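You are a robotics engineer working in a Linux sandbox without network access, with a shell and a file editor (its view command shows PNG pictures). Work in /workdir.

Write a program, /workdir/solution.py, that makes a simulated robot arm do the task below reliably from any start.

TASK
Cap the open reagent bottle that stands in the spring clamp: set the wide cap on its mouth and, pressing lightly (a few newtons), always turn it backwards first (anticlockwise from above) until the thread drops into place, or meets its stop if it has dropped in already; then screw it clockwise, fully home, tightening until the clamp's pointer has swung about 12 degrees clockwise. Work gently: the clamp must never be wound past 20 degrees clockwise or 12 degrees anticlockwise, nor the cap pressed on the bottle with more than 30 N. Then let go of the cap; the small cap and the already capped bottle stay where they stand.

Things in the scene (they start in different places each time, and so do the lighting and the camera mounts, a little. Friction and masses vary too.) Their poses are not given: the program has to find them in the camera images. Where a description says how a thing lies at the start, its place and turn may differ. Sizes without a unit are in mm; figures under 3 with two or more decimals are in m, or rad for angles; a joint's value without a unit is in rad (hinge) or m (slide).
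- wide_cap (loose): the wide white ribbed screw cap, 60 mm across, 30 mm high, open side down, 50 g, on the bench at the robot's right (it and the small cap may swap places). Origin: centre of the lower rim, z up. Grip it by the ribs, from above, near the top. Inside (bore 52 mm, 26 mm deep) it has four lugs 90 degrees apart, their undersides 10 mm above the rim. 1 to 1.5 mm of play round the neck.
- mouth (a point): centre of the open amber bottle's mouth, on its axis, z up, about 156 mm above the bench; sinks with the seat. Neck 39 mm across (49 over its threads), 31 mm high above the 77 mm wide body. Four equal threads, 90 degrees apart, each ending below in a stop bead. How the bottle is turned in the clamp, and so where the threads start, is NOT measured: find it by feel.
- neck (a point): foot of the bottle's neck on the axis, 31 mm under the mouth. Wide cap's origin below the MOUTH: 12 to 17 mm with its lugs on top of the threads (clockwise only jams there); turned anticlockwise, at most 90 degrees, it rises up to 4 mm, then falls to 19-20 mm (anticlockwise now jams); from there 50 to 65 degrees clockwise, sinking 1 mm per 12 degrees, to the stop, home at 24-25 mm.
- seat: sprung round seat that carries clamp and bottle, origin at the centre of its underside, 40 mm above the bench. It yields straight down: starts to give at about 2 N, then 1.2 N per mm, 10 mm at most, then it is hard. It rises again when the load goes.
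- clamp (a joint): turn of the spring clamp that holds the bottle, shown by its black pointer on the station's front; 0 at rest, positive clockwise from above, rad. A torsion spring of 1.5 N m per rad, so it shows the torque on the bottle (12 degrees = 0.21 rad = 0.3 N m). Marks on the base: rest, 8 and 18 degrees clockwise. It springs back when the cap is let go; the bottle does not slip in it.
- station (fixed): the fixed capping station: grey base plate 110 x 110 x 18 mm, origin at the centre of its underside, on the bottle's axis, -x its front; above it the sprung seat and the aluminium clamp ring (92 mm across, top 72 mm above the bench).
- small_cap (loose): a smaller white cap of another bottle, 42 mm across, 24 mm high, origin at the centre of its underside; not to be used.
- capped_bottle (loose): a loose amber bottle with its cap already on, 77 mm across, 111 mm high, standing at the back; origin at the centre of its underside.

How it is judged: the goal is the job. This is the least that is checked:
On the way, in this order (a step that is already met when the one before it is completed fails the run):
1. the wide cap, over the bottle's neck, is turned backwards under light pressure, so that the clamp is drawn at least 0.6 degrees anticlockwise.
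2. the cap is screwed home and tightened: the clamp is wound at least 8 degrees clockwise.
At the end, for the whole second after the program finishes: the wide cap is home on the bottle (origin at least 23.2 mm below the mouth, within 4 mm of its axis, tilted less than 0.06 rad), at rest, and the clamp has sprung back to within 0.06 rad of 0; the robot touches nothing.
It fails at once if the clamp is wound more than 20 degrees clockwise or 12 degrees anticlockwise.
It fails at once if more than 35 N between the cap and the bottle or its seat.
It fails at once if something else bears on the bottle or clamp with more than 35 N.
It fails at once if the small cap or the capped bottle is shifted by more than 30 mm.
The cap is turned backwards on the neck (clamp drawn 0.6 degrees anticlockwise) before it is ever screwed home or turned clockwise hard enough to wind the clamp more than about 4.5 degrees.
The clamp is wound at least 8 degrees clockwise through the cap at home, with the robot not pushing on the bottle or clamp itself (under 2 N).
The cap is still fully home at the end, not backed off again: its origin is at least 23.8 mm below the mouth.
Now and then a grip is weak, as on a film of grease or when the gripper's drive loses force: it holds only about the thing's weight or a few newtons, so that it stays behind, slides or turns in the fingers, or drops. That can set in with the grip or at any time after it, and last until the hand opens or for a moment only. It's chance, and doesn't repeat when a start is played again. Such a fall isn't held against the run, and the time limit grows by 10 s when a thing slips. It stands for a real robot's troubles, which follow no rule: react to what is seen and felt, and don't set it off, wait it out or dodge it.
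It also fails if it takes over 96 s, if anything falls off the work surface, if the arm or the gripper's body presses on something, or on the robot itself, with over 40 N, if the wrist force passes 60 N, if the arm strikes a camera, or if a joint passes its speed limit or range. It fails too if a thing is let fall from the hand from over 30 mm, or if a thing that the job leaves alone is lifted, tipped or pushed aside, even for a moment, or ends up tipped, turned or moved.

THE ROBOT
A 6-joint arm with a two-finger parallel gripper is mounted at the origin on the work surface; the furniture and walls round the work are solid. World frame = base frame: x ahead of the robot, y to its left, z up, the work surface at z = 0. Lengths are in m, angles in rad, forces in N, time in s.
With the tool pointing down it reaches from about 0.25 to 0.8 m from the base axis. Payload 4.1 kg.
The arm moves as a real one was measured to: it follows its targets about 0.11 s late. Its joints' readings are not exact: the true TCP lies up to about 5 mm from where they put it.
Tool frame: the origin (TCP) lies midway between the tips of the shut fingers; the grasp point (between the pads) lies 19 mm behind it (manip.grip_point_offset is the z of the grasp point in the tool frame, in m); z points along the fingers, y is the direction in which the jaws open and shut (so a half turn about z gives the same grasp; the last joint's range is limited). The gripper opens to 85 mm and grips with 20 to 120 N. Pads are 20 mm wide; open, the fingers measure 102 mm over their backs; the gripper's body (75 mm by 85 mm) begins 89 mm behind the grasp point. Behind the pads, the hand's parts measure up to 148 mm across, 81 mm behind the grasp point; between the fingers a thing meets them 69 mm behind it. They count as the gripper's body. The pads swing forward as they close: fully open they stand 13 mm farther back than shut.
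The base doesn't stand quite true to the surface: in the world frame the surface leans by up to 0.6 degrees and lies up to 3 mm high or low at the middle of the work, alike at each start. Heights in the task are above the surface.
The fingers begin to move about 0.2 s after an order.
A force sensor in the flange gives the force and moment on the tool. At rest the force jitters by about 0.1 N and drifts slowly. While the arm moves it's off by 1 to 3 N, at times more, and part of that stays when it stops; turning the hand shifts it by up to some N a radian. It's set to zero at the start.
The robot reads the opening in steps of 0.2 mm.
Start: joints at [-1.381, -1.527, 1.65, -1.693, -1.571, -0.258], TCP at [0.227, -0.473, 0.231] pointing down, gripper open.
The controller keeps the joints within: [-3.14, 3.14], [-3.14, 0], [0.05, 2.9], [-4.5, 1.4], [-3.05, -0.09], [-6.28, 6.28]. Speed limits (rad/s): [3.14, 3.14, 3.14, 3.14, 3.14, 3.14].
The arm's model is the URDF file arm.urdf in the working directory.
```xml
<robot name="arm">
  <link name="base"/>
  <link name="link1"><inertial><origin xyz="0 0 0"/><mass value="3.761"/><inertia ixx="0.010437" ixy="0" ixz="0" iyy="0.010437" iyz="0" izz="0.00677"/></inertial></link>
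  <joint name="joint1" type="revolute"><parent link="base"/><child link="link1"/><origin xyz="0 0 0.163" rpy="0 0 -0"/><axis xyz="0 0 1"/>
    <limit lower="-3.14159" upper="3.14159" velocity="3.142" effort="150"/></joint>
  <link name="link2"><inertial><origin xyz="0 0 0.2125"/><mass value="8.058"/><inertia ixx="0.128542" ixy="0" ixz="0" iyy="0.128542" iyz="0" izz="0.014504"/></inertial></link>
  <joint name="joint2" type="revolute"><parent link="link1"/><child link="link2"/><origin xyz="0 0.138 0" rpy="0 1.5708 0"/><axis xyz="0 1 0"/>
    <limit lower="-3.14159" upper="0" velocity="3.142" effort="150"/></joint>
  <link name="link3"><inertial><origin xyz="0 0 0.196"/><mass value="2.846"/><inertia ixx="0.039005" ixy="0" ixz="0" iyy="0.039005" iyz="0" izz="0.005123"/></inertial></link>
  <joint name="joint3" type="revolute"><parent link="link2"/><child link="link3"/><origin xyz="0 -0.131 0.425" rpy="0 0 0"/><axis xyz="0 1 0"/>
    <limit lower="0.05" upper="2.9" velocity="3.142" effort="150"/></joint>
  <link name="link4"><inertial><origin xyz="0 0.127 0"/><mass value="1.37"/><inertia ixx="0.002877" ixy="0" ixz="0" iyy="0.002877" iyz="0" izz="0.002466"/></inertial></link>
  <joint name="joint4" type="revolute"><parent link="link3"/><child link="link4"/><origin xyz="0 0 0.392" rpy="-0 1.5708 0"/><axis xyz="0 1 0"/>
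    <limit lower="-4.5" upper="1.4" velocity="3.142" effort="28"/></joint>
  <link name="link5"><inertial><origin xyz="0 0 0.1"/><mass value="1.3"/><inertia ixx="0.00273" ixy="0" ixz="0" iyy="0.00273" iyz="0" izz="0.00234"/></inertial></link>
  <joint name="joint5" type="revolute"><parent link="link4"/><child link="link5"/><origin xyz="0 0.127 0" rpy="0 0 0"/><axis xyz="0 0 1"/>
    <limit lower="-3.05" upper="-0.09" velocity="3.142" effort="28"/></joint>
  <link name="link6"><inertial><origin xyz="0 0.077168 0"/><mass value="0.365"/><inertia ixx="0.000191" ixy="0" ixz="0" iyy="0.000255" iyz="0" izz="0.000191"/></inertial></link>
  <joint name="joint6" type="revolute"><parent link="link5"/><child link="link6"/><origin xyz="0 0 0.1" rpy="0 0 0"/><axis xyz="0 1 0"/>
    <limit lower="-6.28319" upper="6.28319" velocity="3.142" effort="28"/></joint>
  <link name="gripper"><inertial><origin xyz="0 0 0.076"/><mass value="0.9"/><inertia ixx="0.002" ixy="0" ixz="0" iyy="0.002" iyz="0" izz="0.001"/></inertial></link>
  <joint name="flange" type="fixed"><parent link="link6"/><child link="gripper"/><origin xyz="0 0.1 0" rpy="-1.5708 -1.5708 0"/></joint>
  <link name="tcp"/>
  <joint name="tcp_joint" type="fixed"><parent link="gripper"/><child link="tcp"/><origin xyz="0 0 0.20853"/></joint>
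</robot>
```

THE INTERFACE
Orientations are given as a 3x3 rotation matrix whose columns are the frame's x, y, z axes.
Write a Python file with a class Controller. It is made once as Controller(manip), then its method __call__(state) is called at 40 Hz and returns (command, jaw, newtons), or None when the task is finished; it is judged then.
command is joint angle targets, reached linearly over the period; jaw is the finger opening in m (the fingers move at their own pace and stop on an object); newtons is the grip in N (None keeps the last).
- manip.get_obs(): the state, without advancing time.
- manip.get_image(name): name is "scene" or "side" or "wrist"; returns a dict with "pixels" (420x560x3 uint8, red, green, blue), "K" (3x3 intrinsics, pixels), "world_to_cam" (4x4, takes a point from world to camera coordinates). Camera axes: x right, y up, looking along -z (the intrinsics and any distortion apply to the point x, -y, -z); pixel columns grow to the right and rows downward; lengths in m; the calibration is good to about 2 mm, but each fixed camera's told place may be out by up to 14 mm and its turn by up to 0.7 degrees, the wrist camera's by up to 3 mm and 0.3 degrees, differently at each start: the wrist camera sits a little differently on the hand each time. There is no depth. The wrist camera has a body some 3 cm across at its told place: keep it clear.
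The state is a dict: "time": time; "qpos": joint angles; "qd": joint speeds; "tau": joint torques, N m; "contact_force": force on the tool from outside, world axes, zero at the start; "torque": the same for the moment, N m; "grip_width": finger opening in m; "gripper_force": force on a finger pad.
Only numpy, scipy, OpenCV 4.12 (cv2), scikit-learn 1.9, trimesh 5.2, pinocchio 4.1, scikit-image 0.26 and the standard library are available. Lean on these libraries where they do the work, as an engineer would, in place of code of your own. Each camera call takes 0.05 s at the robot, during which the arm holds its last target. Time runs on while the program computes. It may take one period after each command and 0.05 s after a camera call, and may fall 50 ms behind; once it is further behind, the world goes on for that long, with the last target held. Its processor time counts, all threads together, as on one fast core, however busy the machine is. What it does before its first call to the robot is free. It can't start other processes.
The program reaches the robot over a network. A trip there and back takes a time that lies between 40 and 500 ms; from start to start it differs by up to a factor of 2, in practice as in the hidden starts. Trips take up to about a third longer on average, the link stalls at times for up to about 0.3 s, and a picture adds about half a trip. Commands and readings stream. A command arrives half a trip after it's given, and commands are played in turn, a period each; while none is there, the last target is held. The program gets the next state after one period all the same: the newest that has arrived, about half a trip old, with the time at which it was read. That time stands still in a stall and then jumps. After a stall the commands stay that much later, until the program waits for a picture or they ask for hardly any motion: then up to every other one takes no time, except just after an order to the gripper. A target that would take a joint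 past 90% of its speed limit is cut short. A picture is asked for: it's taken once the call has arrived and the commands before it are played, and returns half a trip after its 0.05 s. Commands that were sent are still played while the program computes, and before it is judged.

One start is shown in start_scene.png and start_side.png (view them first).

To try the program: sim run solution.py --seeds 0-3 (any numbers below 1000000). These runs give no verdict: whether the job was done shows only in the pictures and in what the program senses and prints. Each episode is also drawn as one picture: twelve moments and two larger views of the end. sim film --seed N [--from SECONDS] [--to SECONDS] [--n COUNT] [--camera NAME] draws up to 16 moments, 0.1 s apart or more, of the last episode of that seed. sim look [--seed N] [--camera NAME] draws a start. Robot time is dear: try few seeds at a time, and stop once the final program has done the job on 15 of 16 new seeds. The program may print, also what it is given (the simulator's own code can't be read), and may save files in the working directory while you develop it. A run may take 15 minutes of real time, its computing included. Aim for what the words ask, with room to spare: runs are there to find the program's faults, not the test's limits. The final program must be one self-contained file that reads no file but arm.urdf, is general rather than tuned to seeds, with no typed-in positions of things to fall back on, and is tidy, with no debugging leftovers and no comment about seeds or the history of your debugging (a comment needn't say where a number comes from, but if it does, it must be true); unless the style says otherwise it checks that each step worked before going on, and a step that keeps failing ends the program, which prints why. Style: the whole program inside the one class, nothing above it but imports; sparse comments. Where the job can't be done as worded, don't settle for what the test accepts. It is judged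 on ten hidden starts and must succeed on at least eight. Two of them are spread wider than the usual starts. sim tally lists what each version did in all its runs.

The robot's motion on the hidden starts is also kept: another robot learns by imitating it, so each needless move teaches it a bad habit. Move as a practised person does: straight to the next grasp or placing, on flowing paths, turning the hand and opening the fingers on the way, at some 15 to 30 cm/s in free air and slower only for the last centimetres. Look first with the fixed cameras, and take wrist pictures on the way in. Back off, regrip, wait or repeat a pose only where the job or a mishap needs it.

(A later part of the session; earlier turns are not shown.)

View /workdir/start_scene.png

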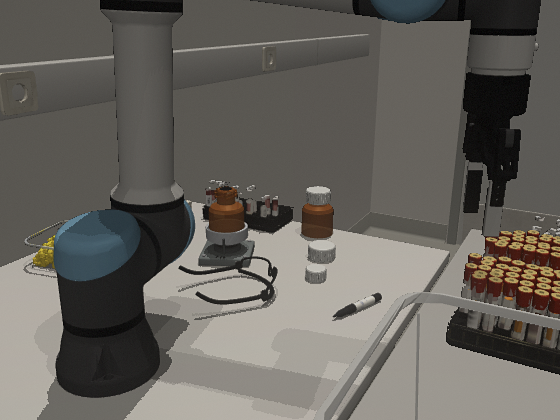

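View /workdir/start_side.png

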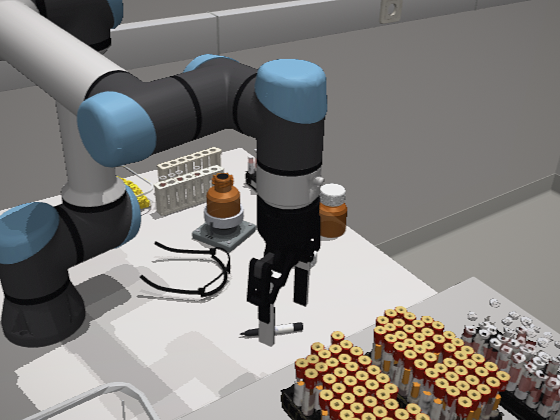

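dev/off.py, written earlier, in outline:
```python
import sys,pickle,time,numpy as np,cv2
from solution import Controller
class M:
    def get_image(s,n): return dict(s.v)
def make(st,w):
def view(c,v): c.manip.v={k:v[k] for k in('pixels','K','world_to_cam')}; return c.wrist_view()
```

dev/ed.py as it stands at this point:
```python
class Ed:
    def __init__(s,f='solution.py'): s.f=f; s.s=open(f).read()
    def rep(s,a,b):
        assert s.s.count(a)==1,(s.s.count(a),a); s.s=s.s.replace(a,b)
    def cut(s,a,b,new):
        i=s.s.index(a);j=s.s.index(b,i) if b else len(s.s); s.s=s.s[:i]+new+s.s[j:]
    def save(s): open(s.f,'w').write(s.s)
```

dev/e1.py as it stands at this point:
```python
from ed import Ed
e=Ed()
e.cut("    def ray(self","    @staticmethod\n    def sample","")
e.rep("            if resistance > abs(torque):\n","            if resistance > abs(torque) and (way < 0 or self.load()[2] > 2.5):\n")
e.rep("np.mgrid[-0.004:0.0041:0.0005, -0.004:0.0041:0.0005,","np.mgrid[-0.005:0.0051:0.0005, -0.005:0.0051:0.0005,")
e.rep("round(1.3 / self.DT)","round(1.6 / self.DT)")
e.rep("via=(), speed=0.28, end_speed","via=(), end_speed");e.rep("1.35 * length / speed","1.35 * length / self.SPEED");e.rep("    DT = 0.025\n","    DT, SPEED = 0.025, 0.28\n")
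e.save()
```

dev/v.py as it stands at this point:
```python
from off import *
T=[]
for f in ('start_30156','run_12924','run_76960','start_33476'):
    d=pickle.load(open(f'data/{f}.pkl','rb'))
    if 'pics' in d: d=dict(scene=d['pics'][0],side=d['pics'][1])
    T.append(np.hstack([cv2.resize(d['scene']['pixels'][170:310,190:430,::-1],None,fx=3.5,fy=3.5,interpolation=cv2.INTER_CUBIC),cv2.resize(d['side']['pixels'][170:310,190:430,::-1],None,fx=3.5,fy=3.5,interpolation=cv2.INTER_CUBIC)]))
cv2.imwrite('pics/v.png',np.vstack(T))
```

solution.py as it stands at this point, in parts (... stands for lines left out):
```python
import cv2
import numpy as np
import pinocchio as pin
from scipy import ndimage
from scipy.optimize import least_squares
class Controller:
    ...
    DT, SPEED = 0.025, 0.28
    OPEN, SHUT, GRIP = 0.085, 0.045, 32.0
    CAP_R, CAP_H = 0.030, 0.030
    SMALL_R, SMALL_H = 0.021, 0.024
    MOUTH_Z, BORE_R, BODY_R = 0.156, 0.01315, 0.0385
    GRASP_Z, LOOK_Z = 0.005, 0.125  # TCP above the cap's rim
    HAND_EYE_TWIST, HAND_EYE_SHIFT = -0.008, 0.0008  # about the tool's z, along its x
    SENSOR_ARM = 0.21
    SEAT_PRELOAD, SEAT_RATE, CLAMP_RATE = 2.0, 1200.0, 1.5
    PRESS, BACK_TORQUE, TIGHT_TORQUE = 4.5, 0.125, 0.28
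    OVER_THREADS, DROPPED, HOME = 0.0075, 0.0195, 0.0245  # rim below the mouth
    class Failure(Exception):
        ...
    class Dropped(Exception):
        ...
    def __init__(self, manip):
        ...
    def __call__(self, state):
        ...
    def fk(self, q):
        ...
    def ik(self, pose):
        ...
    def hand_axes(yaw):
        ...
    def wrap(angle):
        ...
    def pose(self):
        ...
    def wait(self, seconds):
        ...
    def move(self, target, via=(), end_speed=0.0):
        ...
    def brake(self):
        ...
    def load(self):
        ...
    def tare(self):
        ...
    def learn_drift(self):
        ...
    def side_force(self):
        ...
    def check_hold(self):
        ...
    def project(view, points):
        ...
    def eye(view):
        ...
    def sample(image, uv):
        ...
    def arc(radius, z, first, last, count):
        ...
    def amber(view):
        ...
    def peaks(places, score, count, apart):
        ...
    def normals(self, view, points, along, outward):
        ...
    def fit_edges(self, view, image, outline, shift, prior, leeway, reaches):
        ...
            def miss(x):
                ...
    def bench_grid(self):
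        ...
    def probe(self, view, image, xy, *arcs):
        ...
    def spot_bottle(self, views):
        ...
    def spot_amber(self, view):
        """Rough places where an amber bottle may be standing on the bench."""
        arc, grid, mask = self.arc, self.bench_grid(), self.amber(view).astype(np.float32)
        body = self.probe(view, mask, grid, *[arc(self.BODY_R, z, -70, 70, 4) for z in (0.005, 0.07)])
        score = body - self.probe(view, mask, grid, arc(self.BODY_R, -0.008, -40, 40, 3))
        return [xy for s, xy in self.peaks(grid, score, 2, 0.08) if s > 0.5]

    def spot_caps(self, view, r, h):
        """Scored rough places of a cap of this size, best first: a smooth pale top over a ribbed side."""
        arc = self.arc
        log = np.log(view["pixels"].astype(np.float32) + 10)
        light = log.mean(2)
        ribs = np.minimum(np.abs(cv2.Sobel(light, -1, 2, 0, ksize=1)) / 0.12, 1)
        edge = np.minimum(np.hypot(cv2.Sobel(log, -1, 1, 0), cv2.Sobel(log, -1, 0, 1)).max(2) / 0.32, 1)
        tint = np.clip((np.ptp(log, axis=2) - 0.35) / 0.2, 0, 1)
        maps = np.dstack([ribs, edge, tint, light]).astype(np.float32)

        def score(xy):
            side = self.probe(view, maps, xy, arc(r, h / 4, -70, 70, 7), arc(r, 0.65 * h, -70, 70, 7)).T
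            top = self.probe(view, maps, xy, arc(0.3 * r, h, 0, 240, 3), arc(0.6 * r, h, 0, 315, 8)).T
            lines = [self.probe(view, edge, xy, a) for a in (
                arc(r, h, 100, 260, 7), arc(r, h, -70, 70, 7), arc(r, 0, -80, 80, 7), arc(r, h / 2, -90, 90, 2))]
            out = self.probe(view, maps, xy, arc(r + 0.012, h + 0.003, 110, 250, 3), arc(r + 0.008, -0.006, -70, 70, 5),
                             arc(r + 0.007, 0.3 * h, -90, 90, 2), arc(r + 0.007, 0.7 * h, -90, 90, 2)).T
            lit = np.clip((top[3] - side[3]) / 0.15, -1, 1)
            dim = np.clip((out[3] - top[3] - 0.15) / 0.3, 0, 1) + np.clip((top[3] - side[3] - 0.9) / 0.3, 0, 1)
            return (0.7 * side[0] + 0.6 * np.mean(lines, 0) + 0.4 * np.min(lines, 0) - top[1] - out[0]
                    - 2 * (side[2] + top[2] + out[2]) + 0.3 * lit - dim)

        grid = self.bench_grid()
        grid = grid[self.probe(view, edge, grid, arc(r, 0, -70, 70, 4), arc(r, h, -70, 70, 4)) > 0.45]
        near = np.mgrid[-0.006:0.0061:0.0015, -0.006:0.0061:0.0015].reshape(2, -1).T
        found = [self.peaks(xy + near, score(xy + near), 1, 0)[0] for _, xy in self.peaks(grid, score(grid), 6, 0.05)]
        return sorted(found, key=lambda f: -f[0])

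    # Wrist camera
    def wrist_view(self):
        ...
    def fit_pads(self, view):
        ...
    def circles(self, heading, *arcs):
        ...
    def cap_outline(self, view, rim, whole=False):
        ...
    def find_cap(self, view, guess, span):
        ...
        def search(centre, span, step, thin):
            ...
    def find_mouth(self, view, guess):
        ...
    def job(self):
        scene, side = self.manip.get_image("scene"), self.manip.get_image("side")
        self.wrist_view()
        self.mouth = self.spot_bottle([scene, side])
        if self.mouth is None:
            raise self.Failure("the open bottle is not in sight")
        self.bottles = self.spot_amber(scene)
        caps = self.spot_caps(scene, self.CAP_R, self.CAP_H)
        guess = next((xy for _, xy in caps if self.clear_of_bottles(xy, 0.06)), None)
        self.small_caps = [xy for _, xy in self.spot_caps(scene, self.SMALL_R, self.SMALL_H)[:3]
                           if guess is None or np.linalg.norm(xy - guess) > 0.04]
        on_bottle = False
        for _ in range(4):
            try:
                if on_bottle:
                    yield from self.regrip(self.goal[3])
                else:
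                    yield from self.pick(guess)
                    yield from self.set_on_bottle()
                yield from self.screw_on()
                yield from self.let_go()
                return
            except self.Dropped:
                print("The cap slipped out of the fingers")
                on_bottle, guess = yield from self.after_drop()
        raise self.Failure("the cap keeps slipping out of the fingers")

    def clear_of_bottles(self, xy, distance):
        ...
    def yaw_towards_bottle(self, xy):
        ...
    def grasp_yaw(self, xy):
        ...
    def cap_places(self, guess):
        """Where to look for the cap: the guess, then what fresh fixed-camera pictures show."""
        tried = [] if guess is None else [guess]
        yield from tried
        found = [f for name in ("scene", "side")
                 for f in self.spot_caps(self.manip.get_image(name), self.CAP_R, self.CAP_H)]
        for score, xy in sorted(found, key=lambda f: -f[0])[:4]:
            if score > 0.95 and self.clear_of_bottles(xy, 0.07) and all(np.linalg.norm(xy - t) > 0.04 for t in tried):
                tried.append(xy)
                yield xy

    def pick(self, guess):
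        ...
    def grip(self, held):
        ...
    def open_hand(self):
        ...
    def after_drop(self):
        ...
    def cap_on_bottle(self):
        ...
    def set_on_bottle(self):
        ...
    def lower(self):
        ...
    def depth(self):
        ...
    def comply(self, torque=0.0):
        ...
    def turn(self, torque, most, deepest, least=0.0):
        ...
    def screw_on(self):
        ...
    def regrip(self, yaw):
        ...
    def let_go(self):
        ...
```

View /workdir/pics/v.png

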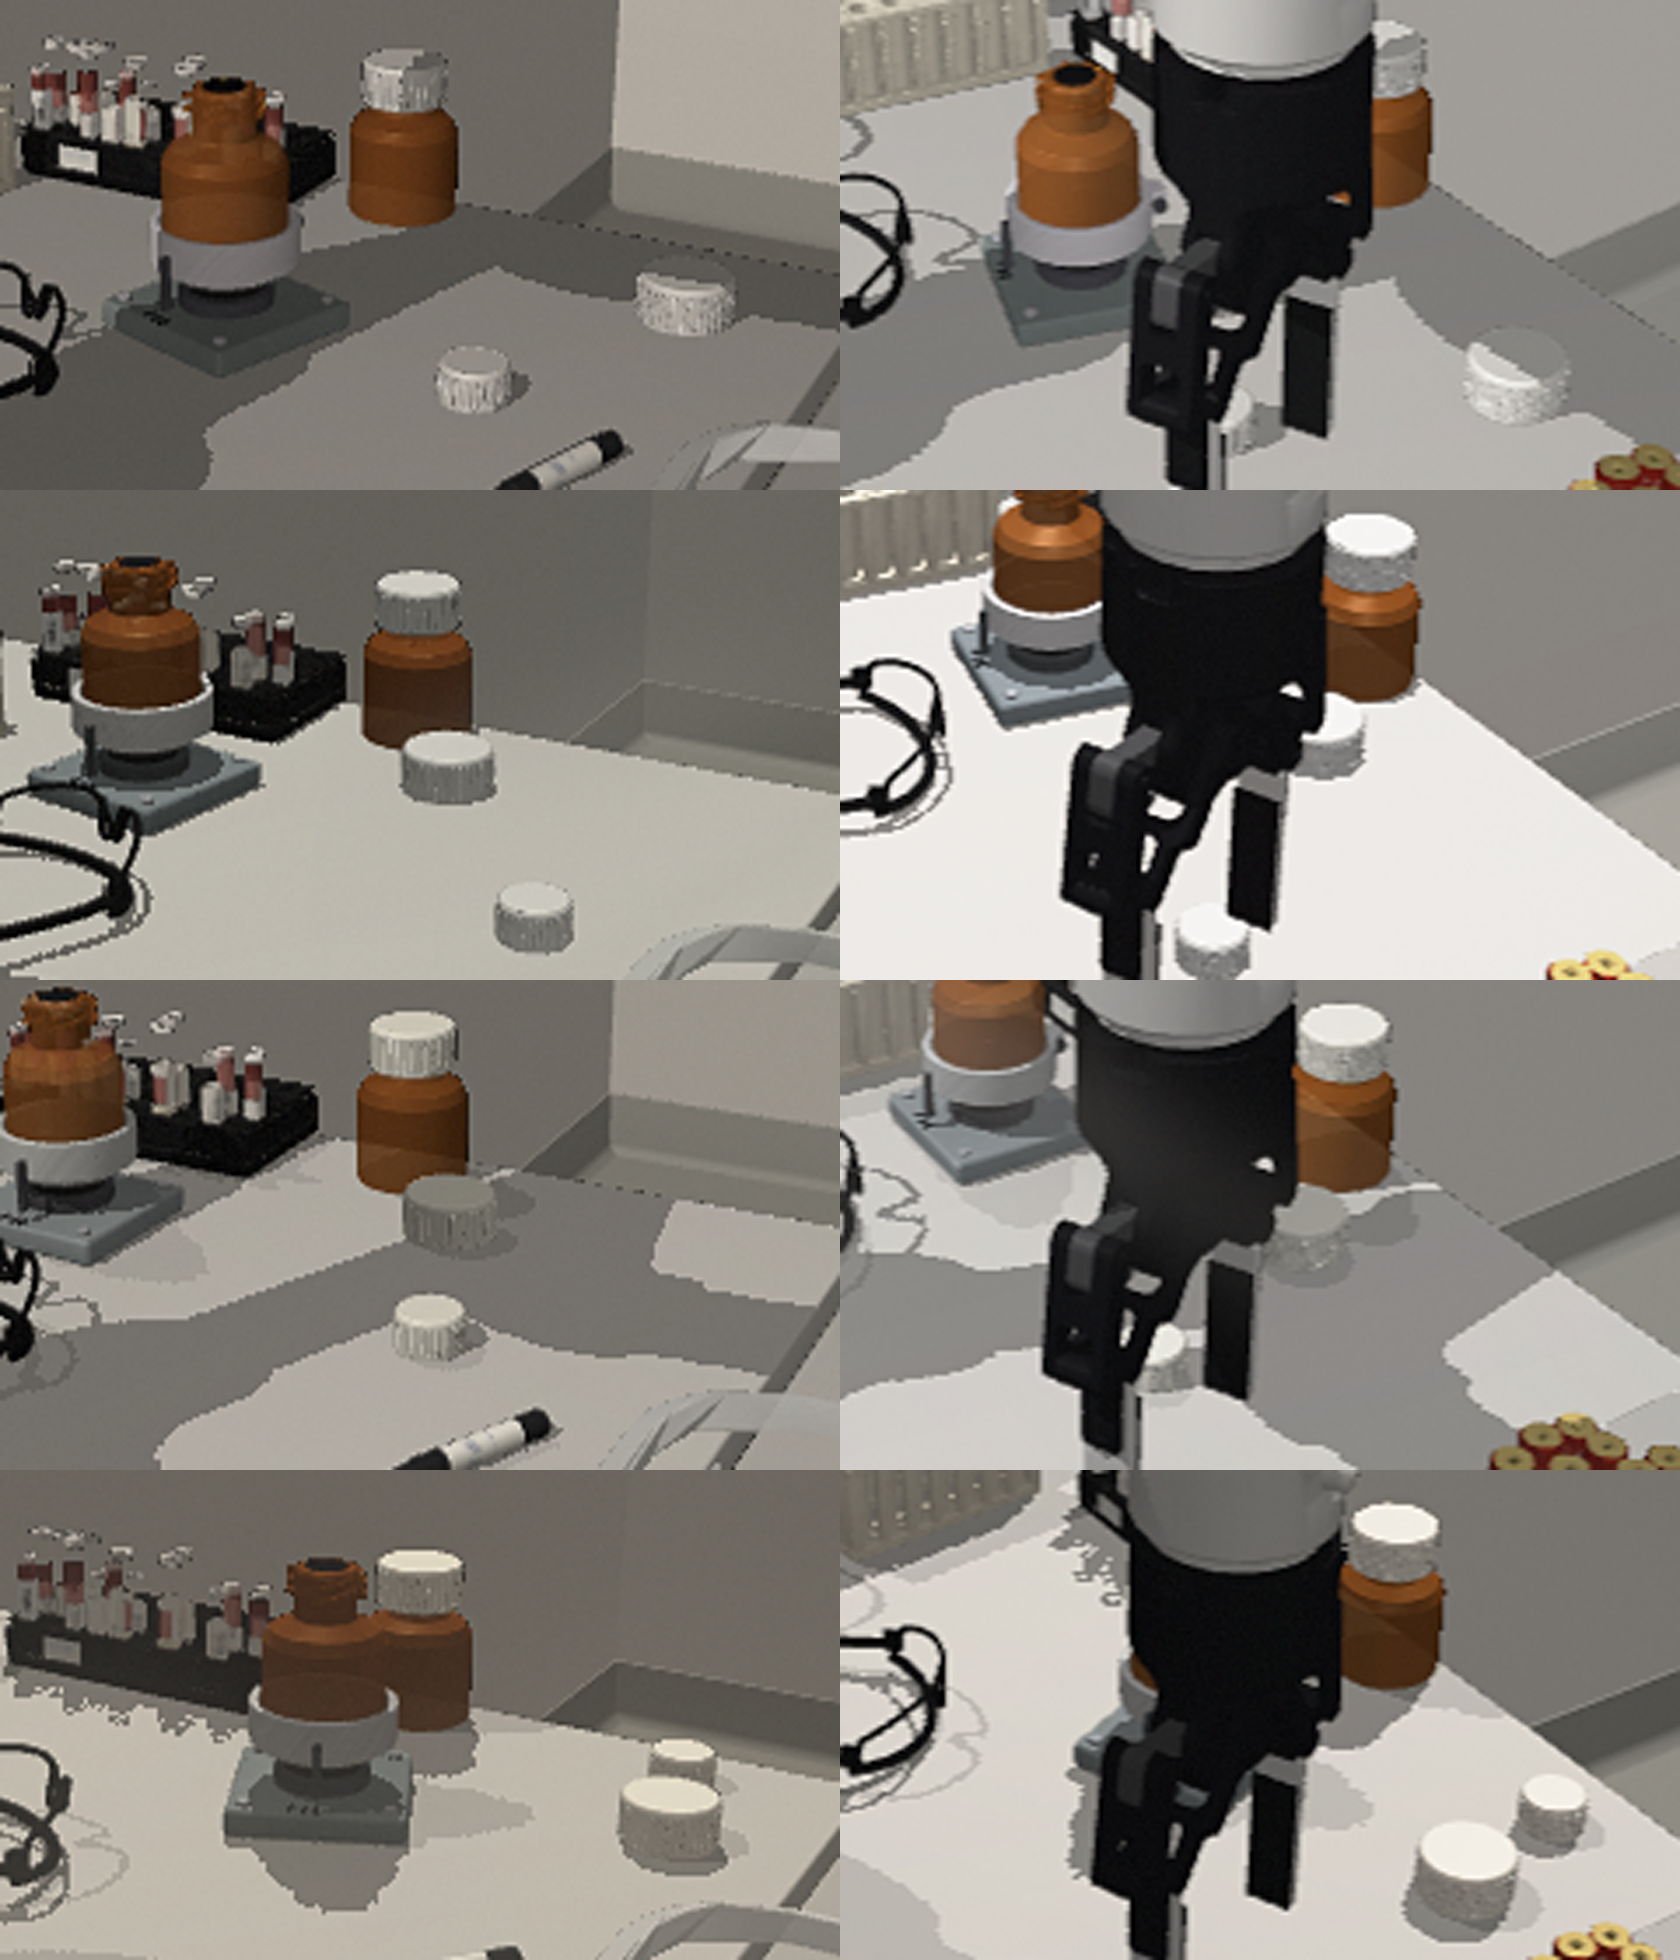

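```bash
cd /workdir; cat > dev/fit.py <<'E'
from off import *
import glob
from sklearn.linear_model import LogisticRegression
c=Controller(M());arc=c.arc
def maps_(view):
    log=np.log(view["pixels"].astype(np.float32)+10);light=log.mean(2)
    ribs=np.minimum(np.abs(cv2.Sobel(light,-1,2,0,ksize=1))/0.12,1)
    edge=np.minimum(np.hypot(cv2.Sobel(log,-1,1,0),cv2.Sobel(log,-1,0,1)).max(2)/0.32,1)
    grey=cv2.cvtColor(view['pixels'],cv2.COLOR_RGB2GRAY)
    dark=np.clip((np.log(cv2.medianBlur(grey,51)+10.)-light-.6)/.3,0,1)
    odd=np.maximum(np.clip((np.ptp(log,axis=2)-0.35)/0.2,0,1),np.maximum(dark,grey<45))
    return np.dstack([ribs,edge,odd,light]).astype(np.float32),edge
names='rib ribmin topedge toprib far near foot flank lmin belowrib belowedge besiderib besideedge odd oddbelow lit dim'.split()
def feats(view,maps,edge,xy,r=.03,h=.03):
    P=lambda m,*a:c.probe(view,m,xy,*a)
    sides=np.array([P(maps,*[arc(r,z*h,a,a+40,4) for z in(.25,.45,.65)]).T for a in(-72,-20,32)]);side=sides.mean(0)
    top=P(maps,arc(0.3*r,h,0,240,3),arc(0.6*r,h,0,315,8)).T
    lines=[P(edge,a) for a in (arc(r,h,100,260,7),arc(r,h,-70,70,7),arc(r,0,-80,80,7),arc(r,h/2,-90,90,2))]
    below=P(maps,arc(r+.008,-.006,-70,70,7)).T;beside=P(maps,arc(r+.007,.3*h,-90,90,2),arc(r+.007,.7*h,-90,90,2)).T
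    return np.array([side[0],sides[:,0].min(0),top[1],top[0],*lines,np.min(lines,0),below[0],below[1],beside[0],beside[1],side[2]+top[2],below[2],np.clip((top[3]-side[3])/.15,-1,1),np.clip((below[3]-top[3]-.15)/.3,0,1)]).T
D=[]
for f in sorted(glob.glob('data/start_*.pkl')+glob.glob('data/run_*.pkl')):
    d=pickle.load(open(f,'rb'))
    if 'pics' in d:
        if int(f[9:-4]) in ids: continue
        d=dict(scene=d['pics'][0])
    v=d['scene'];p=c.spot_caps(v,.03,.03)[0][1];m,e=maps_(v)
    if '30156' in f:
        P=[]
        for u,w in [((190+686/3.5),(170+318/3.5))]:
            d_=v['world_to_cam'][:3,:3].T@(np.linalg.solve(v['K'],[u,w,1])*[1,-1,-1]);E=c.eye(v);p=(E-d_*E[2]/d_[2])[:2];print(p)
    g=c.bench_grid();g=g[c.probe(v,e,g,arc(.03,0,-70,70,4),arc(.03,.03,-70,70,4))>.35]
    g=g[np.linalg.norm(g-p,axis=1)>.04]
    near=p+np.mgrid[-.006:.0061:.0015,-.006:.0061:.0015].reshape(2,-1).T
    D.append((f,feats(v,m,e,near),feats(v,m,e,g),g))
pickle.dump(D,open('data/feat.pk','wb'))
def train(D,keep):
    w=np.zeros(17);w[[0,4,5,6,7]]=.7,.25,.25,.25,.25;w[[2,9]]=-1
    for it in range(3):
        X=np.vstack([d[1][(d[1]@w).argmax()] for d in D]);N=np.vstack([d[2][np.argsort(-d[2]@w)[:150]] for d in D]+[d[2][::40] for d in D])
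        L=LogisticRegression(C=.3,class_weight='balanced',max_iter=2000).fit(np.vstack([X,N])[:,keep],[1]*len(X)+[0]*len(N));w=np.zeros(17);w[keep]=L.coef_[0]
    return w/w[0]
mar=lambda D,w:[((d[1]@w).max(),(d[2]@w).max()) for d in D]
for keep in (list(range(17)),[0,2,3,4,5,6,7,9,10,12,13,15]):
    w=train(D,keep);print(dict(zip(names,w.round(2).tolist())))
    m=np.vstack([mar(D[i::4],train([d for j,d in enumerate(D) if j%4!=i],keep)) for i in range(4)]);print('cv margins',np.sort(m[:,0]-m[:,1])[:8],np.median(m[:,0]-m[:,1]))
    m=np.array(mar(D,w));print(np.sort(m[:,0])[:5],np.sort(m[:,1])[-5:])
E
python dev/fit.py
```

```text
[ 0.6  -0.25]
{'rib': 1.0, 'ribmin': 1.62, 'topedge': -1.92, 'toprib': -1.58, 'far': 1.35, 'near': 2.17, 'foot': 1.58, 'flank': 1.24, 'lmin': 2.06, 'belowrib': -1.17, 'belowedge': -1.61, 'besiderib': -1.19, 'besideedge': -2.04, 'odd': -0.55, 'oddbelow': -0.65, 'lit': 0.14, 'dim': -0.72}
cv margins [2.36 2.44 2.65 2.8  3.06 3.32 3.36 3.42] 4.691182968372834
[6.64 7.09 7.19 7.6  7.67] [4.42 4.46 4.48 4.53 5.17]
{'rib': 1.0, 'ribmin': 0.0, 'topedge': -1.01, 'toprib': -0.79, 'far': 1.04, 'near': 1.35, 'foot': 1.17, 'flank': 0.86, 'lmin': 0.0, 'belowrib': -0.57, 'belowedge': -0.86, 'besiderib': 0.0, 'besideedge': -1.27, 'odd': -0.41, 'oddbelow': 0.0, 'lit': 0.09, 'dim': 0.0}
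cv margins [1.19 1.25 1.29 1.31 1.39 1.47 1.5  1.7 ] 2.16597376456944
[3.65 3.66 3.88 3.89 3.96] [2.56 2.61 2.66 2.7  2.8 ]
```

```bash
cd /workdir; cat > dev/e1.py <<'E'
from ed import Ed
e=Ed()
e.cut("    def spot_caps","        grid = self.bench_grid()\n        grid = grid[",'''    def spot_caps(self, view, r, h):
        """Scored rough places of a cap of this size, best first: a smooth top and a ribbed side on bare bench."""
        arc = self.arc
        log = np.log(view["pixels"].astype(np.float32) + 10)
        grey = cv2.cvtColor(view["pixels"], cv2.COLOR_RGB2GRAY)
        ribs = np.minimum(np.abs(cv2.Sobel(log.mean(2), -1, 2, 0, ksize=1)) / 0.12, 1)
        edge = np.minimum(np.hypot(cv2.Sobel(log, -1, 1, 0), cv2.Sobel(log, -1, 0, 1)).max(2) / 0.32, 1)
        not_white = (np.ptp(log, axis=2) > 0.45) | (grey < np.maximum(45, 0.42 * cv2.medianBlur(grey, 51)))
        ribbed, rough = ribs - not_white, ribs + edge + not_white

        def score(xy):
            outline = sum(self.probe(view, edge, xy, a) for a in (
                arc(r, h, 100, 260, 7), arc(r, h, -70, 70, 7), arc(r, 0, -80, 80, 7), arc(r, h / 2, -90, 90, 2)))
            side = self.probe(view, ribbed, xy, *[arc(r, z * h, -70, 70, 9) for z in (0.25, 0.45, 0.65)])
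            top = self.probe(view, rough, xy, arc(0.3 * r, h, 0, 240, 3), arc(0.6 * r, h, 0, 315, 8))
            front = self.probe(view, rough, xy, arc(r + 0.008, -0.006, -70, 70, 7))
            beside = self.probe(view, edge, xy, *[arc(r + 0.007, z * h, -90, 90, 2) for z in (0.3, 0.7)])
            return outline + side - 0.85 * top - 0.7 * front - 1.15 * beside

''')
e.rep("score > 0.95 and","score > 2.7 and")
e.save()
E
python dev/e1.py; cat > dev/v.py <<'E'
from off import *
import glob
for f in sorted(glob.glob('data/start_*.pkl')+glob.glob('data/run_*.pkl')):
    d=pickle.load(open(f,'rb'))
    if 'pics' in d:
        if int(f[9:-4]) in ids: continue
        d=dict(scene=d['pics'][0],side=d['pics'][1],wrist=d['pics'][2],st=d['pics'][2]['st'])
    c=make(d['st'],d['wrist']);t=time.process_time();cs=c.spot_caps(d['scene'],.03,.03);t=time.process_time()-t
    F=lambda cs,n:' '.join(f'{s:.2f}({p[0]*1e3:.0f},{p[1]*1e3:.0f})' for s,p in cs[:n])
    print(f[5:-4].ljust(12),F(cs,2),'| small',F(c.spot_caps(d['scene'],.021,.024),3),'| side',F(c.spot_caps(d['side'],.03,.03),2),round(t,2))
E
python dev/v.py
```

```text
run_12924    4.16(582,-80) 2.23(308,-332) | small 4.12(410,-216) 2.69(584,-68) 2.10(416,-336) | side 2.37(412,-209) 2.26(396,310) 0.22
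run_17244    2.98(609,-212) 2.28(308,10) | small 3.01(516,-125) 2.07(260,22) 1.89(498,-30) | side 3.37(560,-226) 2.23(667,316) 0.16
run_27857    4.39(452,-125) 2.24(330,-354) | small 4.23(605,-246) 2.78(445,-122) 2.19(352,92) | side 2.63(363,-292) 1.99(477,100) 0.15
run_4794     3.93(419,-100) 2.34(322,-336) | small 3.63(639,-235) 2.25(429,-105) 2.03(242,-370) | side 2.42(477,192) 2.23(432,332) 0.15
run_54305    4.24(468,-154) 2.04(585,-240) | small 4.06(580,-232) 2.84(475,-160) 2.23(741,-360) | side 2.33(344,182) 2.24(495,64) 0.15
run_56106    3.87(530,-166) 2.07(226,-282) | small 3.76(429,-124) 2.69(534,-176) 2.15(275,-335) | side 3.85(542,-186) 2.38(419,267) 0.18
run_76960    3.56(592,-100) 1.96(434,-175) | small 3.87(437,-162) 2.44(598,-89) 2.00(396,-340) | side 2.21(487,55) 2.13(536,367) 0.21
run_80736    3.95(506,-149) 2.09(444,-55) | small 3.95(610,-255) 2.69(506,-138) 2.01(324,-356) | side 2.19(736,62) 2.09(342,-68) 0.18
run_87382    4.07(534,-245) 2.20(255,36) | small 4.10(406,-227) 2.57(532,-235) 1.96(708,-185) | side 3.94(542,-212) 2.22(409,-188) 0.19
run_91484    4.04(632,-246) 2.17(655,-299) | small 4.10(442,-120) 2.56(620,-262) 2.12(437,150) | side 4.10(629,-276) 2.38(419,117) 0.17
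start_1254   4.01(510,-82) 2.20(655,-220) | small 4.13(633,-218) 2.34(513,-68) 1.94(348,56) | side 2.17(419,372) 2.03(398,128) 0.17
start_131    4.06(524,-188) 2.02(373,-58) | small 4.14(424,-157) 2.52(522,-178) 2.08(268,-350) | side 2.66(524,-205) 2.11(393,-15) 0.19
start_13410  4.37(540,-234) 2.00(340,-336) | small 4.18(488,-107) 2.72(530,-225) 1.94(497,-430) | side 4.20(532,-240) 2.12(338,183) 0.21
start_13824  4.32(564,-215) 1.81(254,-355) | small 4.31(462,-142) 2.84(565,-225) 1.90(666,-159) | side 4.26(569,-224) 2.27(748,52) 0.22
start_142    4.41(544,-232) 2.43(324,-356) | small 2.78(634,-218) 2.76(546,-240) 2.29(274,-380) | side 4.08(519,-220) 2.19(752,77) 0.19
start_19975  4.20(537,-196) 2.31(438,-345) | small 4.20(406,-180) 2.72(540,-205) 2.15(356,-348) | side 3.79(563,-184) 2.42(453,321) 0.19
start_25868  4.05(592,-262) 2.10(296,-334) | small 4.04(470,-193) 2.62(590,-254) 2.07(410,-360) | side 3.79(620,-252) 2.35(782,107) 0.2
start_2852   3.99(504,-270) 2.49(650,-210) | small 3.16(627,-218) 2.63(506,-260) 1.95(268,-348) | side 3.89(515,-276) 2.54(772,64) 0.22
start_30156  3.53(597,-252) 1.80(305,-355) | small 3.45(429,-182) 2.66(589,-245) 2.05(272,-375) | side 3.24(589,-248) 2.01(404,367) 0.22
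start_33476  3.52(570,-268) 2.37(474,-108) | small 2.38(688,-270) 2.23(485,-111) 2.22(446,-53) | side 3.35(557,-256) 2.14(644,-226) 0.21
start_33516  4.30(437,-145) 2.28(599,-205) | small 4.20(585,-204) 2.75(438,-134) 2.04(249,-372) | side 2.38(414,312) 2.20(456,77) 0.18
start_35858  3.79(422,-166) 2.08(579,-203) | small 3.85(572,-213) 2.39(424,-176) 2.08(745,-336) | side 1.92(775,77) 1.91(326,-274) 0.2
start_40032  4.20(482,-90) 2.13(603,-198) | small 4.20(609,-208) 2.94(482,-100) 2.26(284,-308) | side 2.39(478,308) 1.99(778,105) 0.2
start_4187   3.69(547,-126) 2.18(270,110) | small 4.27(474,-178) 2.74(543,-118) 2.07(460,162) | side 1.90(466,347) 1.79(519,347) 0.21
start_44486  4.15(574,-153) 2.05(728,-210) | small 4.22(467,-207) 2.64(571,-142) 2.17(408,-356) | side 3.37(559,-173) 2.43(340,175) 0.16
start_47009  3.61(512,-192) 1.96(318,-350) | small 3.20(599,-233) 2.79(508,-188) 2.08(645,-358) | side 3.73(554,-180) 2.17(299,176) 0.17
start_48105  3.56(433,-254) 2.09(442,-338) | small 2.90(576,-216) 2.64(427,-246) 2.30(490,-345) | side 3.41(467,-256) 2.15(552,320) 0.19
start_50960  4.30(530,-209) 2.35(655,-242) | small 3.80(646,-237) 2.46(532,-198) 1.90(336,-355) | side 4.03(529,-225) 2.55(430,290) 0.14
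start_51944  4.38(575,-140) 2.14(444,48) | small 3.81(691,-194) 2.79(570,-132) 2.21(425,55) | side 2.27(420,53) 2.25(397,-157) 0.18
start_54022  3.32(418,-278) 2.17(207,-314) | small 3.63(639,-212) 2.08(284,-358) 2.08(414,-270) | side 3.69(425,-256) 2.43(656,-178) 0.2
start_57608  4.29(430,-180) 2.40(663,-188) | small 4.24(636,-192) 2.63(426,-173) 2.14(535,215) | side 2.50(396,228) 2.04(645,-187) 0.21
start_59890  4.33(510,-252) 2.21(514,178) | small 4.16(654,-213) 2.64(504,-245) 2.10(534,185) | side 3.59(488,-275) 2.25(417,135) 0.18
start_59932  3.97(655,-205) 2.10(317,-336) | small 3.98(475,-158) 2.28(672,-190) 2.16(365,89) | side 3.88(625,-212) 2.12(460,391) 0.18
start_6201   4.12(434,-105) 1.91(273,-350) | small 3.88(615,-234) 2.76(428,-97) 2.03(438,-340) | side 1.96(360,-284) 1.95(463,320) 0.21
start_6241   4.17(587,-132) 2.43(454,165) | small 4.31(420,-242) 2.83(599,-135) 2.05(400,94) | side 4.12(603,-112) 2.45(759,95) 0.21
start_63117  4.46(438,-28) 2.26(648,-184) | small 4.24(636,-194) 2.97(436,-38) 2.14(468,-347) | side 2.34(532,298) 2.29(740,38) 0.18
start_65979  4.22(542,-280) 2.21(329,-347) | small 3.54(442,-210) 2.41(543,-274) 2.05(244,-382) | side 3.94(549,-287) 2.27(760,56) 0.17
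start_70039  4.17(602,-123) 2.08(356,-342) | small 4.49(437,-165) 2.52(616,-128) 2.09(312,-347) | side 4.10(604,-124) 2.25(396,-237) 0.24
start_79587  4.01(552,-268) 2.10(470,-163) | small 4.10(456,-175) 2.55(552,-280) 2.06(456,-444) | side 3.92(579,-282) 2.37(368,252) 0.21
start_81061  3.90(569,-285) 2.04(299,-355) | small 3.91(464,-203) 2.60(569,-276) 2.14(223,-310) | side 3.98(609,-256) 2.66(474,340) 0.15
start_85456  4.05(626,-176) 1.85(299,85) | small 3.72(443,-135) 2.46(620,-185) 2.02(360,-358) | side 4.00(595,-186) 2.09(404,62) 0.14
start_93036  3.99(435,-106) 2.16(392,28) | small 3.65(670,-205) 2.32(425,-101) 2.24(419,117) | side 2.39(316,-224) 2.27(596,370) 0.12
start_93243  4.14(487,-235) 2.02(312,74) | small 4.00(437,-134) 2.72(482,-226) 2.06(324,-350) | side 3.49(525,-230) 2.13(387,-287) 0.14
start_97374  3.76(488,-290) 2.23(652,-180) | small 3.87(635,-180) 2.63(484,-282) 2.22(559,-22) | side 3.84(488,-295) 2.45(312,-248) 0.13
start_98606  3.83(537,-297) 2.52(350,-79) | small 3.60(602,-204) 2.57(741,-352) 2.56(537,-287) | side 3.61(582,-276) 2.35(564,143) 0.15
start_99490  3.80(522,-207) 2.23(690,-175) | small 3.33(669,-175) 2.55(524,-218) 2.41(519,14) | side 3.70(495,-216) 2.23(642,-168) 0.14
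```

```bash
cd /workdir; cat > dev/e1.py <<'E'
from ed import Ed
e=Ed()
e.rep("score > 2.7 and","score > 2.5 and")
e.rep("guess = next((xy for _, xy in caps if self.clear_of_bottles(xy, 0.06)), None)","guess = next((xy for score, xy in caps if score > 2.7 and self.clear_of_bottles(xy, 0.06)), None)")
e.rep('''[xy for _, xy in self.spot_caps(scene, self.SMALL_R, self.SMALL_H)[:3]
                           if guess is None or np.linalg.norm(xy - guess) > 0.04]''','''[xy for score, xy in self.spot_caps(scene, self.SMALL_R, self.SMALL_H)[:2]
                           if score > 2.3 and (guess is None or np.linalg.norm(xy - guess) > 0.04)]''')
e.save()
E
python dev/e1.py; awk 'length>120{print FNR}' solution.py; sim run solution.py --seeds 205,301,400-407 | grep -v -e printed -e drawn
```

```text
seed 205: ran (15.64 s, 0.24 s of it while the program computed)
  peaks (forces smoothed over 0.04 s; joint_speed as a share of its limit): {'wrist_N': 10.47, 'joint_speed': 0.45}
    Screwed home: 85 degrees, 0.29 N m
    The bottle is capped
seed 301: ran (16.97 s, 0.24 s of it while the program computed)
  peaks (forces smoothed over 0.04 s; joint_speed as a share of its limit): {'wrist_N': 9.47, 'joint_speed': 0.45}
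    Screwed home: 86 degrees, 0.29 N m
    The bottle is capped
seed 400: ran (21.48 s, 0.28 s of it while the program computed)
  peaks (forces smoothed over 0.04 s; joint_speed as a share of its limit): {'wrist_N': 14.67, 'joint_speed': 0.58}
    The cap slipped in the fingers
    Screwed home: 88 degrees, 0.29 N m
    The bottle is capped
seed 401: ran (17.31 s, 0.28 s of it while the program computed)
  peaks (forces smoothed over 0.04 s; joint_speed as a share of its limit): {'wrist_N': 11.45, 'joint_speed': 0.38}
    Screwed home: 87 degrees, 0.29 N m
    The bottle is capped
seed 402: ran (15.8 s, 0.24 s of it while the program computed)
  peaks (forces smoothed over 0.04 s; joint_speed as a share of its limit): {'wrist_N': 9.91, 'joint_speed': 0.44}
    Screwed home: 85 degrees, 0.28 N m
    The bottle is capped
seed 403: ran (17.92 s, 0.25 s of it while the program computed)
  peaks (forces smoothed over 0.04 s; joint_speed as a share of its limit): {'wrist_N': 11.26, 'joint_speed': 0.36}
    Screwed home: 86 degrees, 0.28 N m
    The bottle is capped
seed 404: ran (18.2 s, 0.28 s of it while the program computed)
  peaks (forces smoothed over 0.04 s; joint_speed as a share of its limit): {'wrist_N': 9.5, 'joint_speed': 0.43}
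    Screwed home: 86 degrees, 0.29 N m
    The bottle is capped
seed 405: ran (15.52 s, 0.25 s of it while the program computed)
  peaks (forces smoothed over 0.04 s; joint_speed as a share of its limit): {'wrist_N': 12.05, 'joint_speed': 0.44}
    Screwed home: 83 degrees, 0.29 N m
    The bottle is capped
seed 406: ran (17.49 s, 0.32 s of it while the program computed)
  peaks (forces smoothed over 0.04 s; joint_speed as a share of its limit): {'wrist_N': 13.13, 'joint_speed': 0.44}
    Screwed home: 86 degrees, 0.28 N m
    The bottle is capped
seed 407: ran (19.87 s, 0.35 s of it while the program computed)
  peaks (forces smoothed over 0.04 s; joint_speed as a share of its limit): {'wrist_N': 10.77, 'joint_speed': 0.39}
    Screwed home: 86 degrees, 0.29 N m
    The bottle is capped
10 run
```

```bash
cd /workdir; sim run solution.py --seeds 408-415 | grep -v -e printed -e drawn; sim film --seed 400 --from 7 --to 14.5 --n 16 --camera wrist;  sim run dev/logged.py --seeds 206,207,400 | grep -v -e printed -e drawn
```

```text
seed 408: ran (18.76 s, 0.33 s of it while the program computed)
  peaks (forces smoothed over 0.04 s; joint_speed as a share of its limit): {'wrist_N': 10.48, 'joint_speed': 0.37}
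    Screwed home: 86 degrees, 0.28 N m
    The bottle is capped
seed 409: ran (19.37 s, 0.28 s of it while the program computed)
  peaks (forces smoothed over 0.04 s; joint_speed as a share of its limit): {'wrist_N': 9.88, 'joint_speed': 0.32}
    Screwed home: 86 degrees, 0.28 N m
    The bottle is capped
seed 410: ran (19.4 s, 0.26 s of it while the program computed)
  peaks (forces smoothed over 0.04 s; joint_speed as a share of its limit): {'wrist_N': 10.02, 'joint_speed': 0.45}
    Screwed home: 86 degrees, 0.29 N m
    The bottle is capped
seed 411: ran (17.38 s, 0.31 s of it while the program computed)
  peaks (forces smoothed over 0.04 s; joint_speed as a share of its limit): {'wrist_N': 12.53, 'joint_speed': 0.44}
    The cap slipped out of the fingers
    Screwed home: 85 degrees, 0.28 N m
    The bottle is capped
seed 412: ran (18.52 s, 0.41 s of it while the program computed)
  peaks (forces smoothed over 0.04 s; joint_speed as a share of its limit): {'wrist_N': 9.22, 'joint_speed': 0.47}
    Screwed home: 85 degrees, 0.29 N m
    The bottle is capped
seed 413: ran (16.85 s, 0.31 s of it while the program computed)
  peaks (forces smoothed over 0.04 s; joint_speed as a share of its limit): {'wrist_N': 9.75, 'joint_speed': 0.44}
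    Screwed home: 85 degrees, 0.29 N m
    The bottle is capped
seed 414: ran (19.76 s, 0.24 s of it while the program computed)
  peaks (forces smoothed over 0.04 s; joint_speed as a share of its limit): {'wrist_N': 11.19, 'joint_speed': 0.42}
    Screwed home: 85 degrees, 0.28 N m
    The bottle is capped
seed 415: ran (16.75 s, 0.23 s of it while the program computed)
  peaks (forces smoothed over 0.04 s; joint_speed as a share of its limit): {'wrist_N': 13.76, 'joint_speed': 0.26}
    Screwed home: 88 degrees, 0.28 N m
    The bottle is capped
8 run
picture: /workdir/pics/part_2_400.png
seed 206: ran (15.72 s, 0.26 s of it while the program computed)
  peaks (forces smoothed over 0.04 s; joint_speed as a share of its limit): {'wrist_N': 12.3, 'joint_speed': 0.35}
     cap t=2.8 score 0.81 [ 485.8 -149.7   -6. ] tool [  9.5  12.9 132.2] mouth [505.  166.3 155.4]
     cap t=6.0 score 0.84 [499.7  79.3 193.4] tool [0.8 0.  3.9] mouth [505.  166.3 155.4]
     turn t=9.8 +0.12 stop 13 deg depth 21.1->20.7 axis [0. 0.]
     turn t=12.9 -0.28 stop 85 deg depth 20.7->25.1 axis [0. 0.]
    Screwed home: 85 degrees, 0.29 N m
     peak twist 0.340
     cap t=14.1 score 0.79 [498.4 164.  126.2] tool [ 0.8  0.5 58.7] mouth [498.1 164.5 152. ]
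    The bottle is capped
    id 47993
seed 207: ran (22.41 s, 0.25 s of it while the program computed)
  peaks (forces smoothed over 0.04 s; joint_speed as a share of its limit): {'wrist_N': 10.62, 'joint_speed': 0.5}
     cap t=3.1 score 0.83 [ 580.  -186.9   -6. ] tool [ 17.8  -0.8 131.8] mouth [469.5 -17.9 157.1]
    The cap slipped out of the fingers
     cap t=5.9 score 0.76 [ 578.5 -186.1   -2.1] tool [ -2.1  -1.5 128.7] mouth [469.5 -17.9 157.1]
     cap t=8.9 score 0.78 [517.5 -91.7 192.8] tool [-0.2 -0.   6.4] mouth [469.5 -17.9 157.1]
     turn t=16.1 +0.12 stop 96 deg depth 13.1->19.3 axis [-0. -0.]
     turn t=19.6 -0.28 stop 86 deg depth 19.3->25.1 axis [-0. -0.]
    Screwed home: 86 degrees, 0.28 N m
     peak twist 0.329
     cap t=20.8 score 0.83 [479.7   0.6 129.1] tool [ 1.  -0.6 58.7] mouth [480.6   0.3 150.8]
    The bottle is capped
    id 76482
seed 400: ran (15.24 s, 0.24 s of it while the program computed)
  peaks (forces smoothed over 0.04 s; joint_speed as a share of its limit): {'wrist_N': 14.69, 'joint_speed': 0.47}
     cap t=2.5 score 0.76 [ 393.6 -276.4    0.8] tool [  0.    6.9 125.5] mouth [440.  180.8 156. ]
     cap t=6.2 score 0.78 [431.2  95.1 189.1] tool [-0.5 -0.   8.8] mouth [440.  180.8 156. ]
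     turn t=10.3 +0.12 stop 28 deg depth 15.7->21.4 axis [-0.  0.]
     turn t=12.7 -0.28 stop 86 deg depth 21.4->26.3 axis [-0.  0.]
    Screwed home: 86 degrees, 0.29 N m
     peak twist 0.341
     cap t=13.7 score 0.83 [433.  184.6 127.8] tool [-0.1  0.4 62.7] mouth [432.4 184.8 150.3]
    The bottle is capped
    id 30772
3 run
```

View /workdir/pics/part_2_400.png

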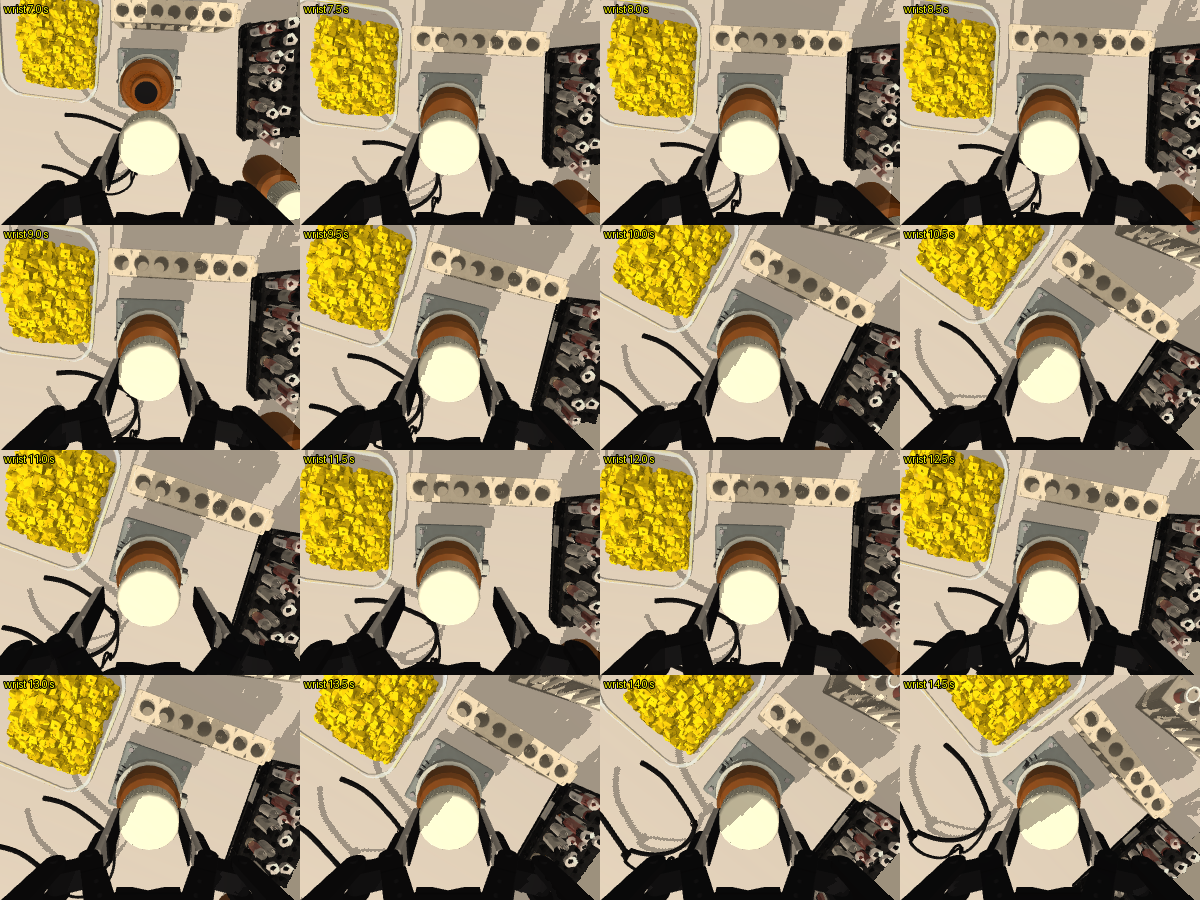

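```bash
cd /workdir; python - <<'E'
import cv2,glob,numpy as np
T=[]
for s in range(400,416):
    f=sorted(glob.glob(f'pics/film_*_{s}.png'),key=lambda p:int(p.split('_')[1]))[0]
    im=cv2.imread(f)[760:1040,700:1120].copy();cv2.putText(im,str(s),(5,18),0,.6,(0,0,255),2);T.append(im)
cv2.imwrite('pics/v.png',np.vstack([np.hstack(T[i:i+4]) for i in range(0,16,4)]))
E
sim tally | tail -8; grep -n "print(" solution.py; wc -l solution.py
```

View /workdir/pics/v.png

```text
version 7, dev/t_off.py: 4 runs, on seeds 0-3; peak wrist force 15 N, highest fall 0 mm, largest shift of a thing to be left alone 0 mm
version 8, dev/t_drop.py: 6 runs, on seeds 6-11; peak wrist force 68 N, highest fall 130 mm, largest shift of a thing to be left alone 0 mm
version 9, dev/t_slip.py: 5 runs, on seeds 6-9,11; peak wrist force 0 N, highest fall 0 mm, largest shift of a thing to be left alone 0 mm
version 10, dev/t_slip.py: 5 runs, on seeds 6-9,11; peak wrist force 12 N, highest fall 130 mm, largest shift of a thing to be left alone 0 mm
version 11, dev/t_slip.py: 4 runs, on seeds 6-9; peak wrist force 12 N, highest fall 4 mm, largest shift of a thing to be left alone 0 mm
version 12, dev/logged.py: 13 runs, on seeds 100-109,206-207,400; peak wrist force 15 N, highest fall 0 mm, largest shift of a thing to be left alone 0 mm
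version 13, solution.py: 8 runs, on seeds 200-207; peak wrist force 12 N, highest fall 0 mm, largest shift of a thing to be left alone 0 mm
version 14, solution.py as it stands: 18 runs, on seeds 205,301,400-415; peak wrist force 15 N, highest fall 0 mm, largest shift of a thing to be left alone 0 mm
56:            print("Stopped:", why)
401:                print("The cap slipped out of the fingers")
602:                    print(f"Screwed home: {np.degrees(turned):.0f} degrees, {self.load()[5]:.2f} N m")
606:                print("The cap slipped in the fingers")
631:        print("The bottle is capped")
631 solution.py
```

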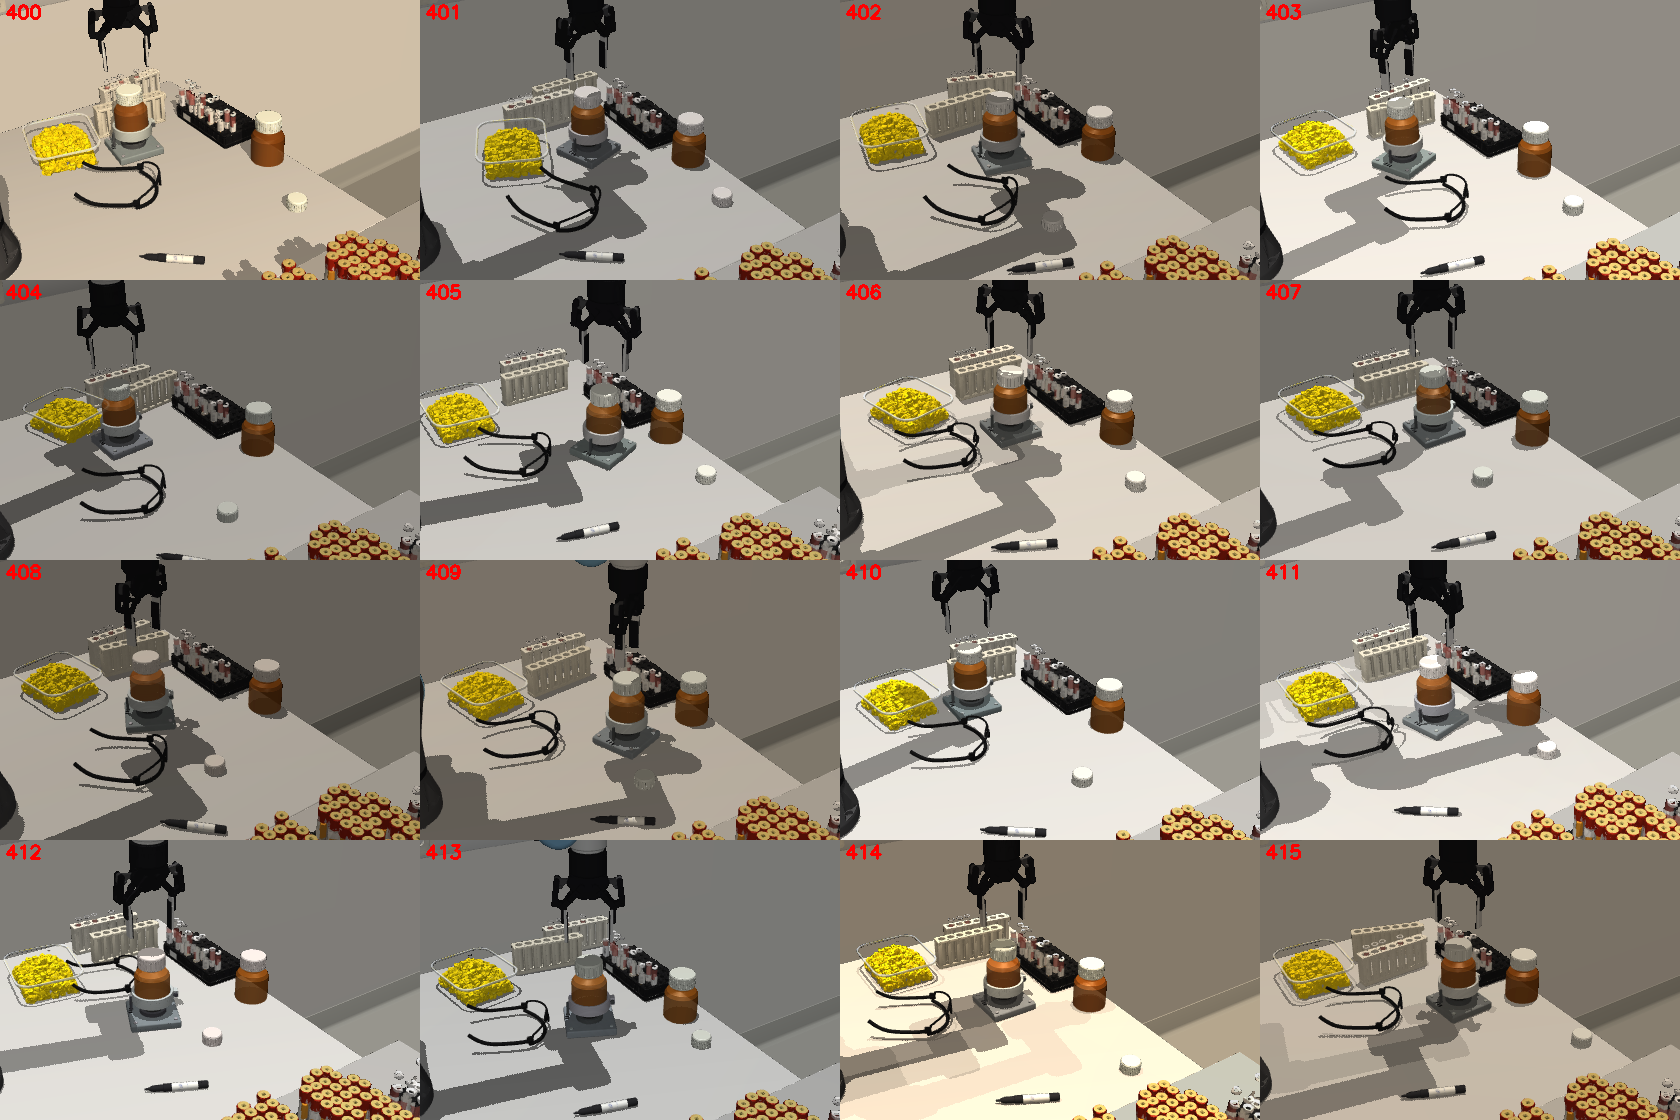

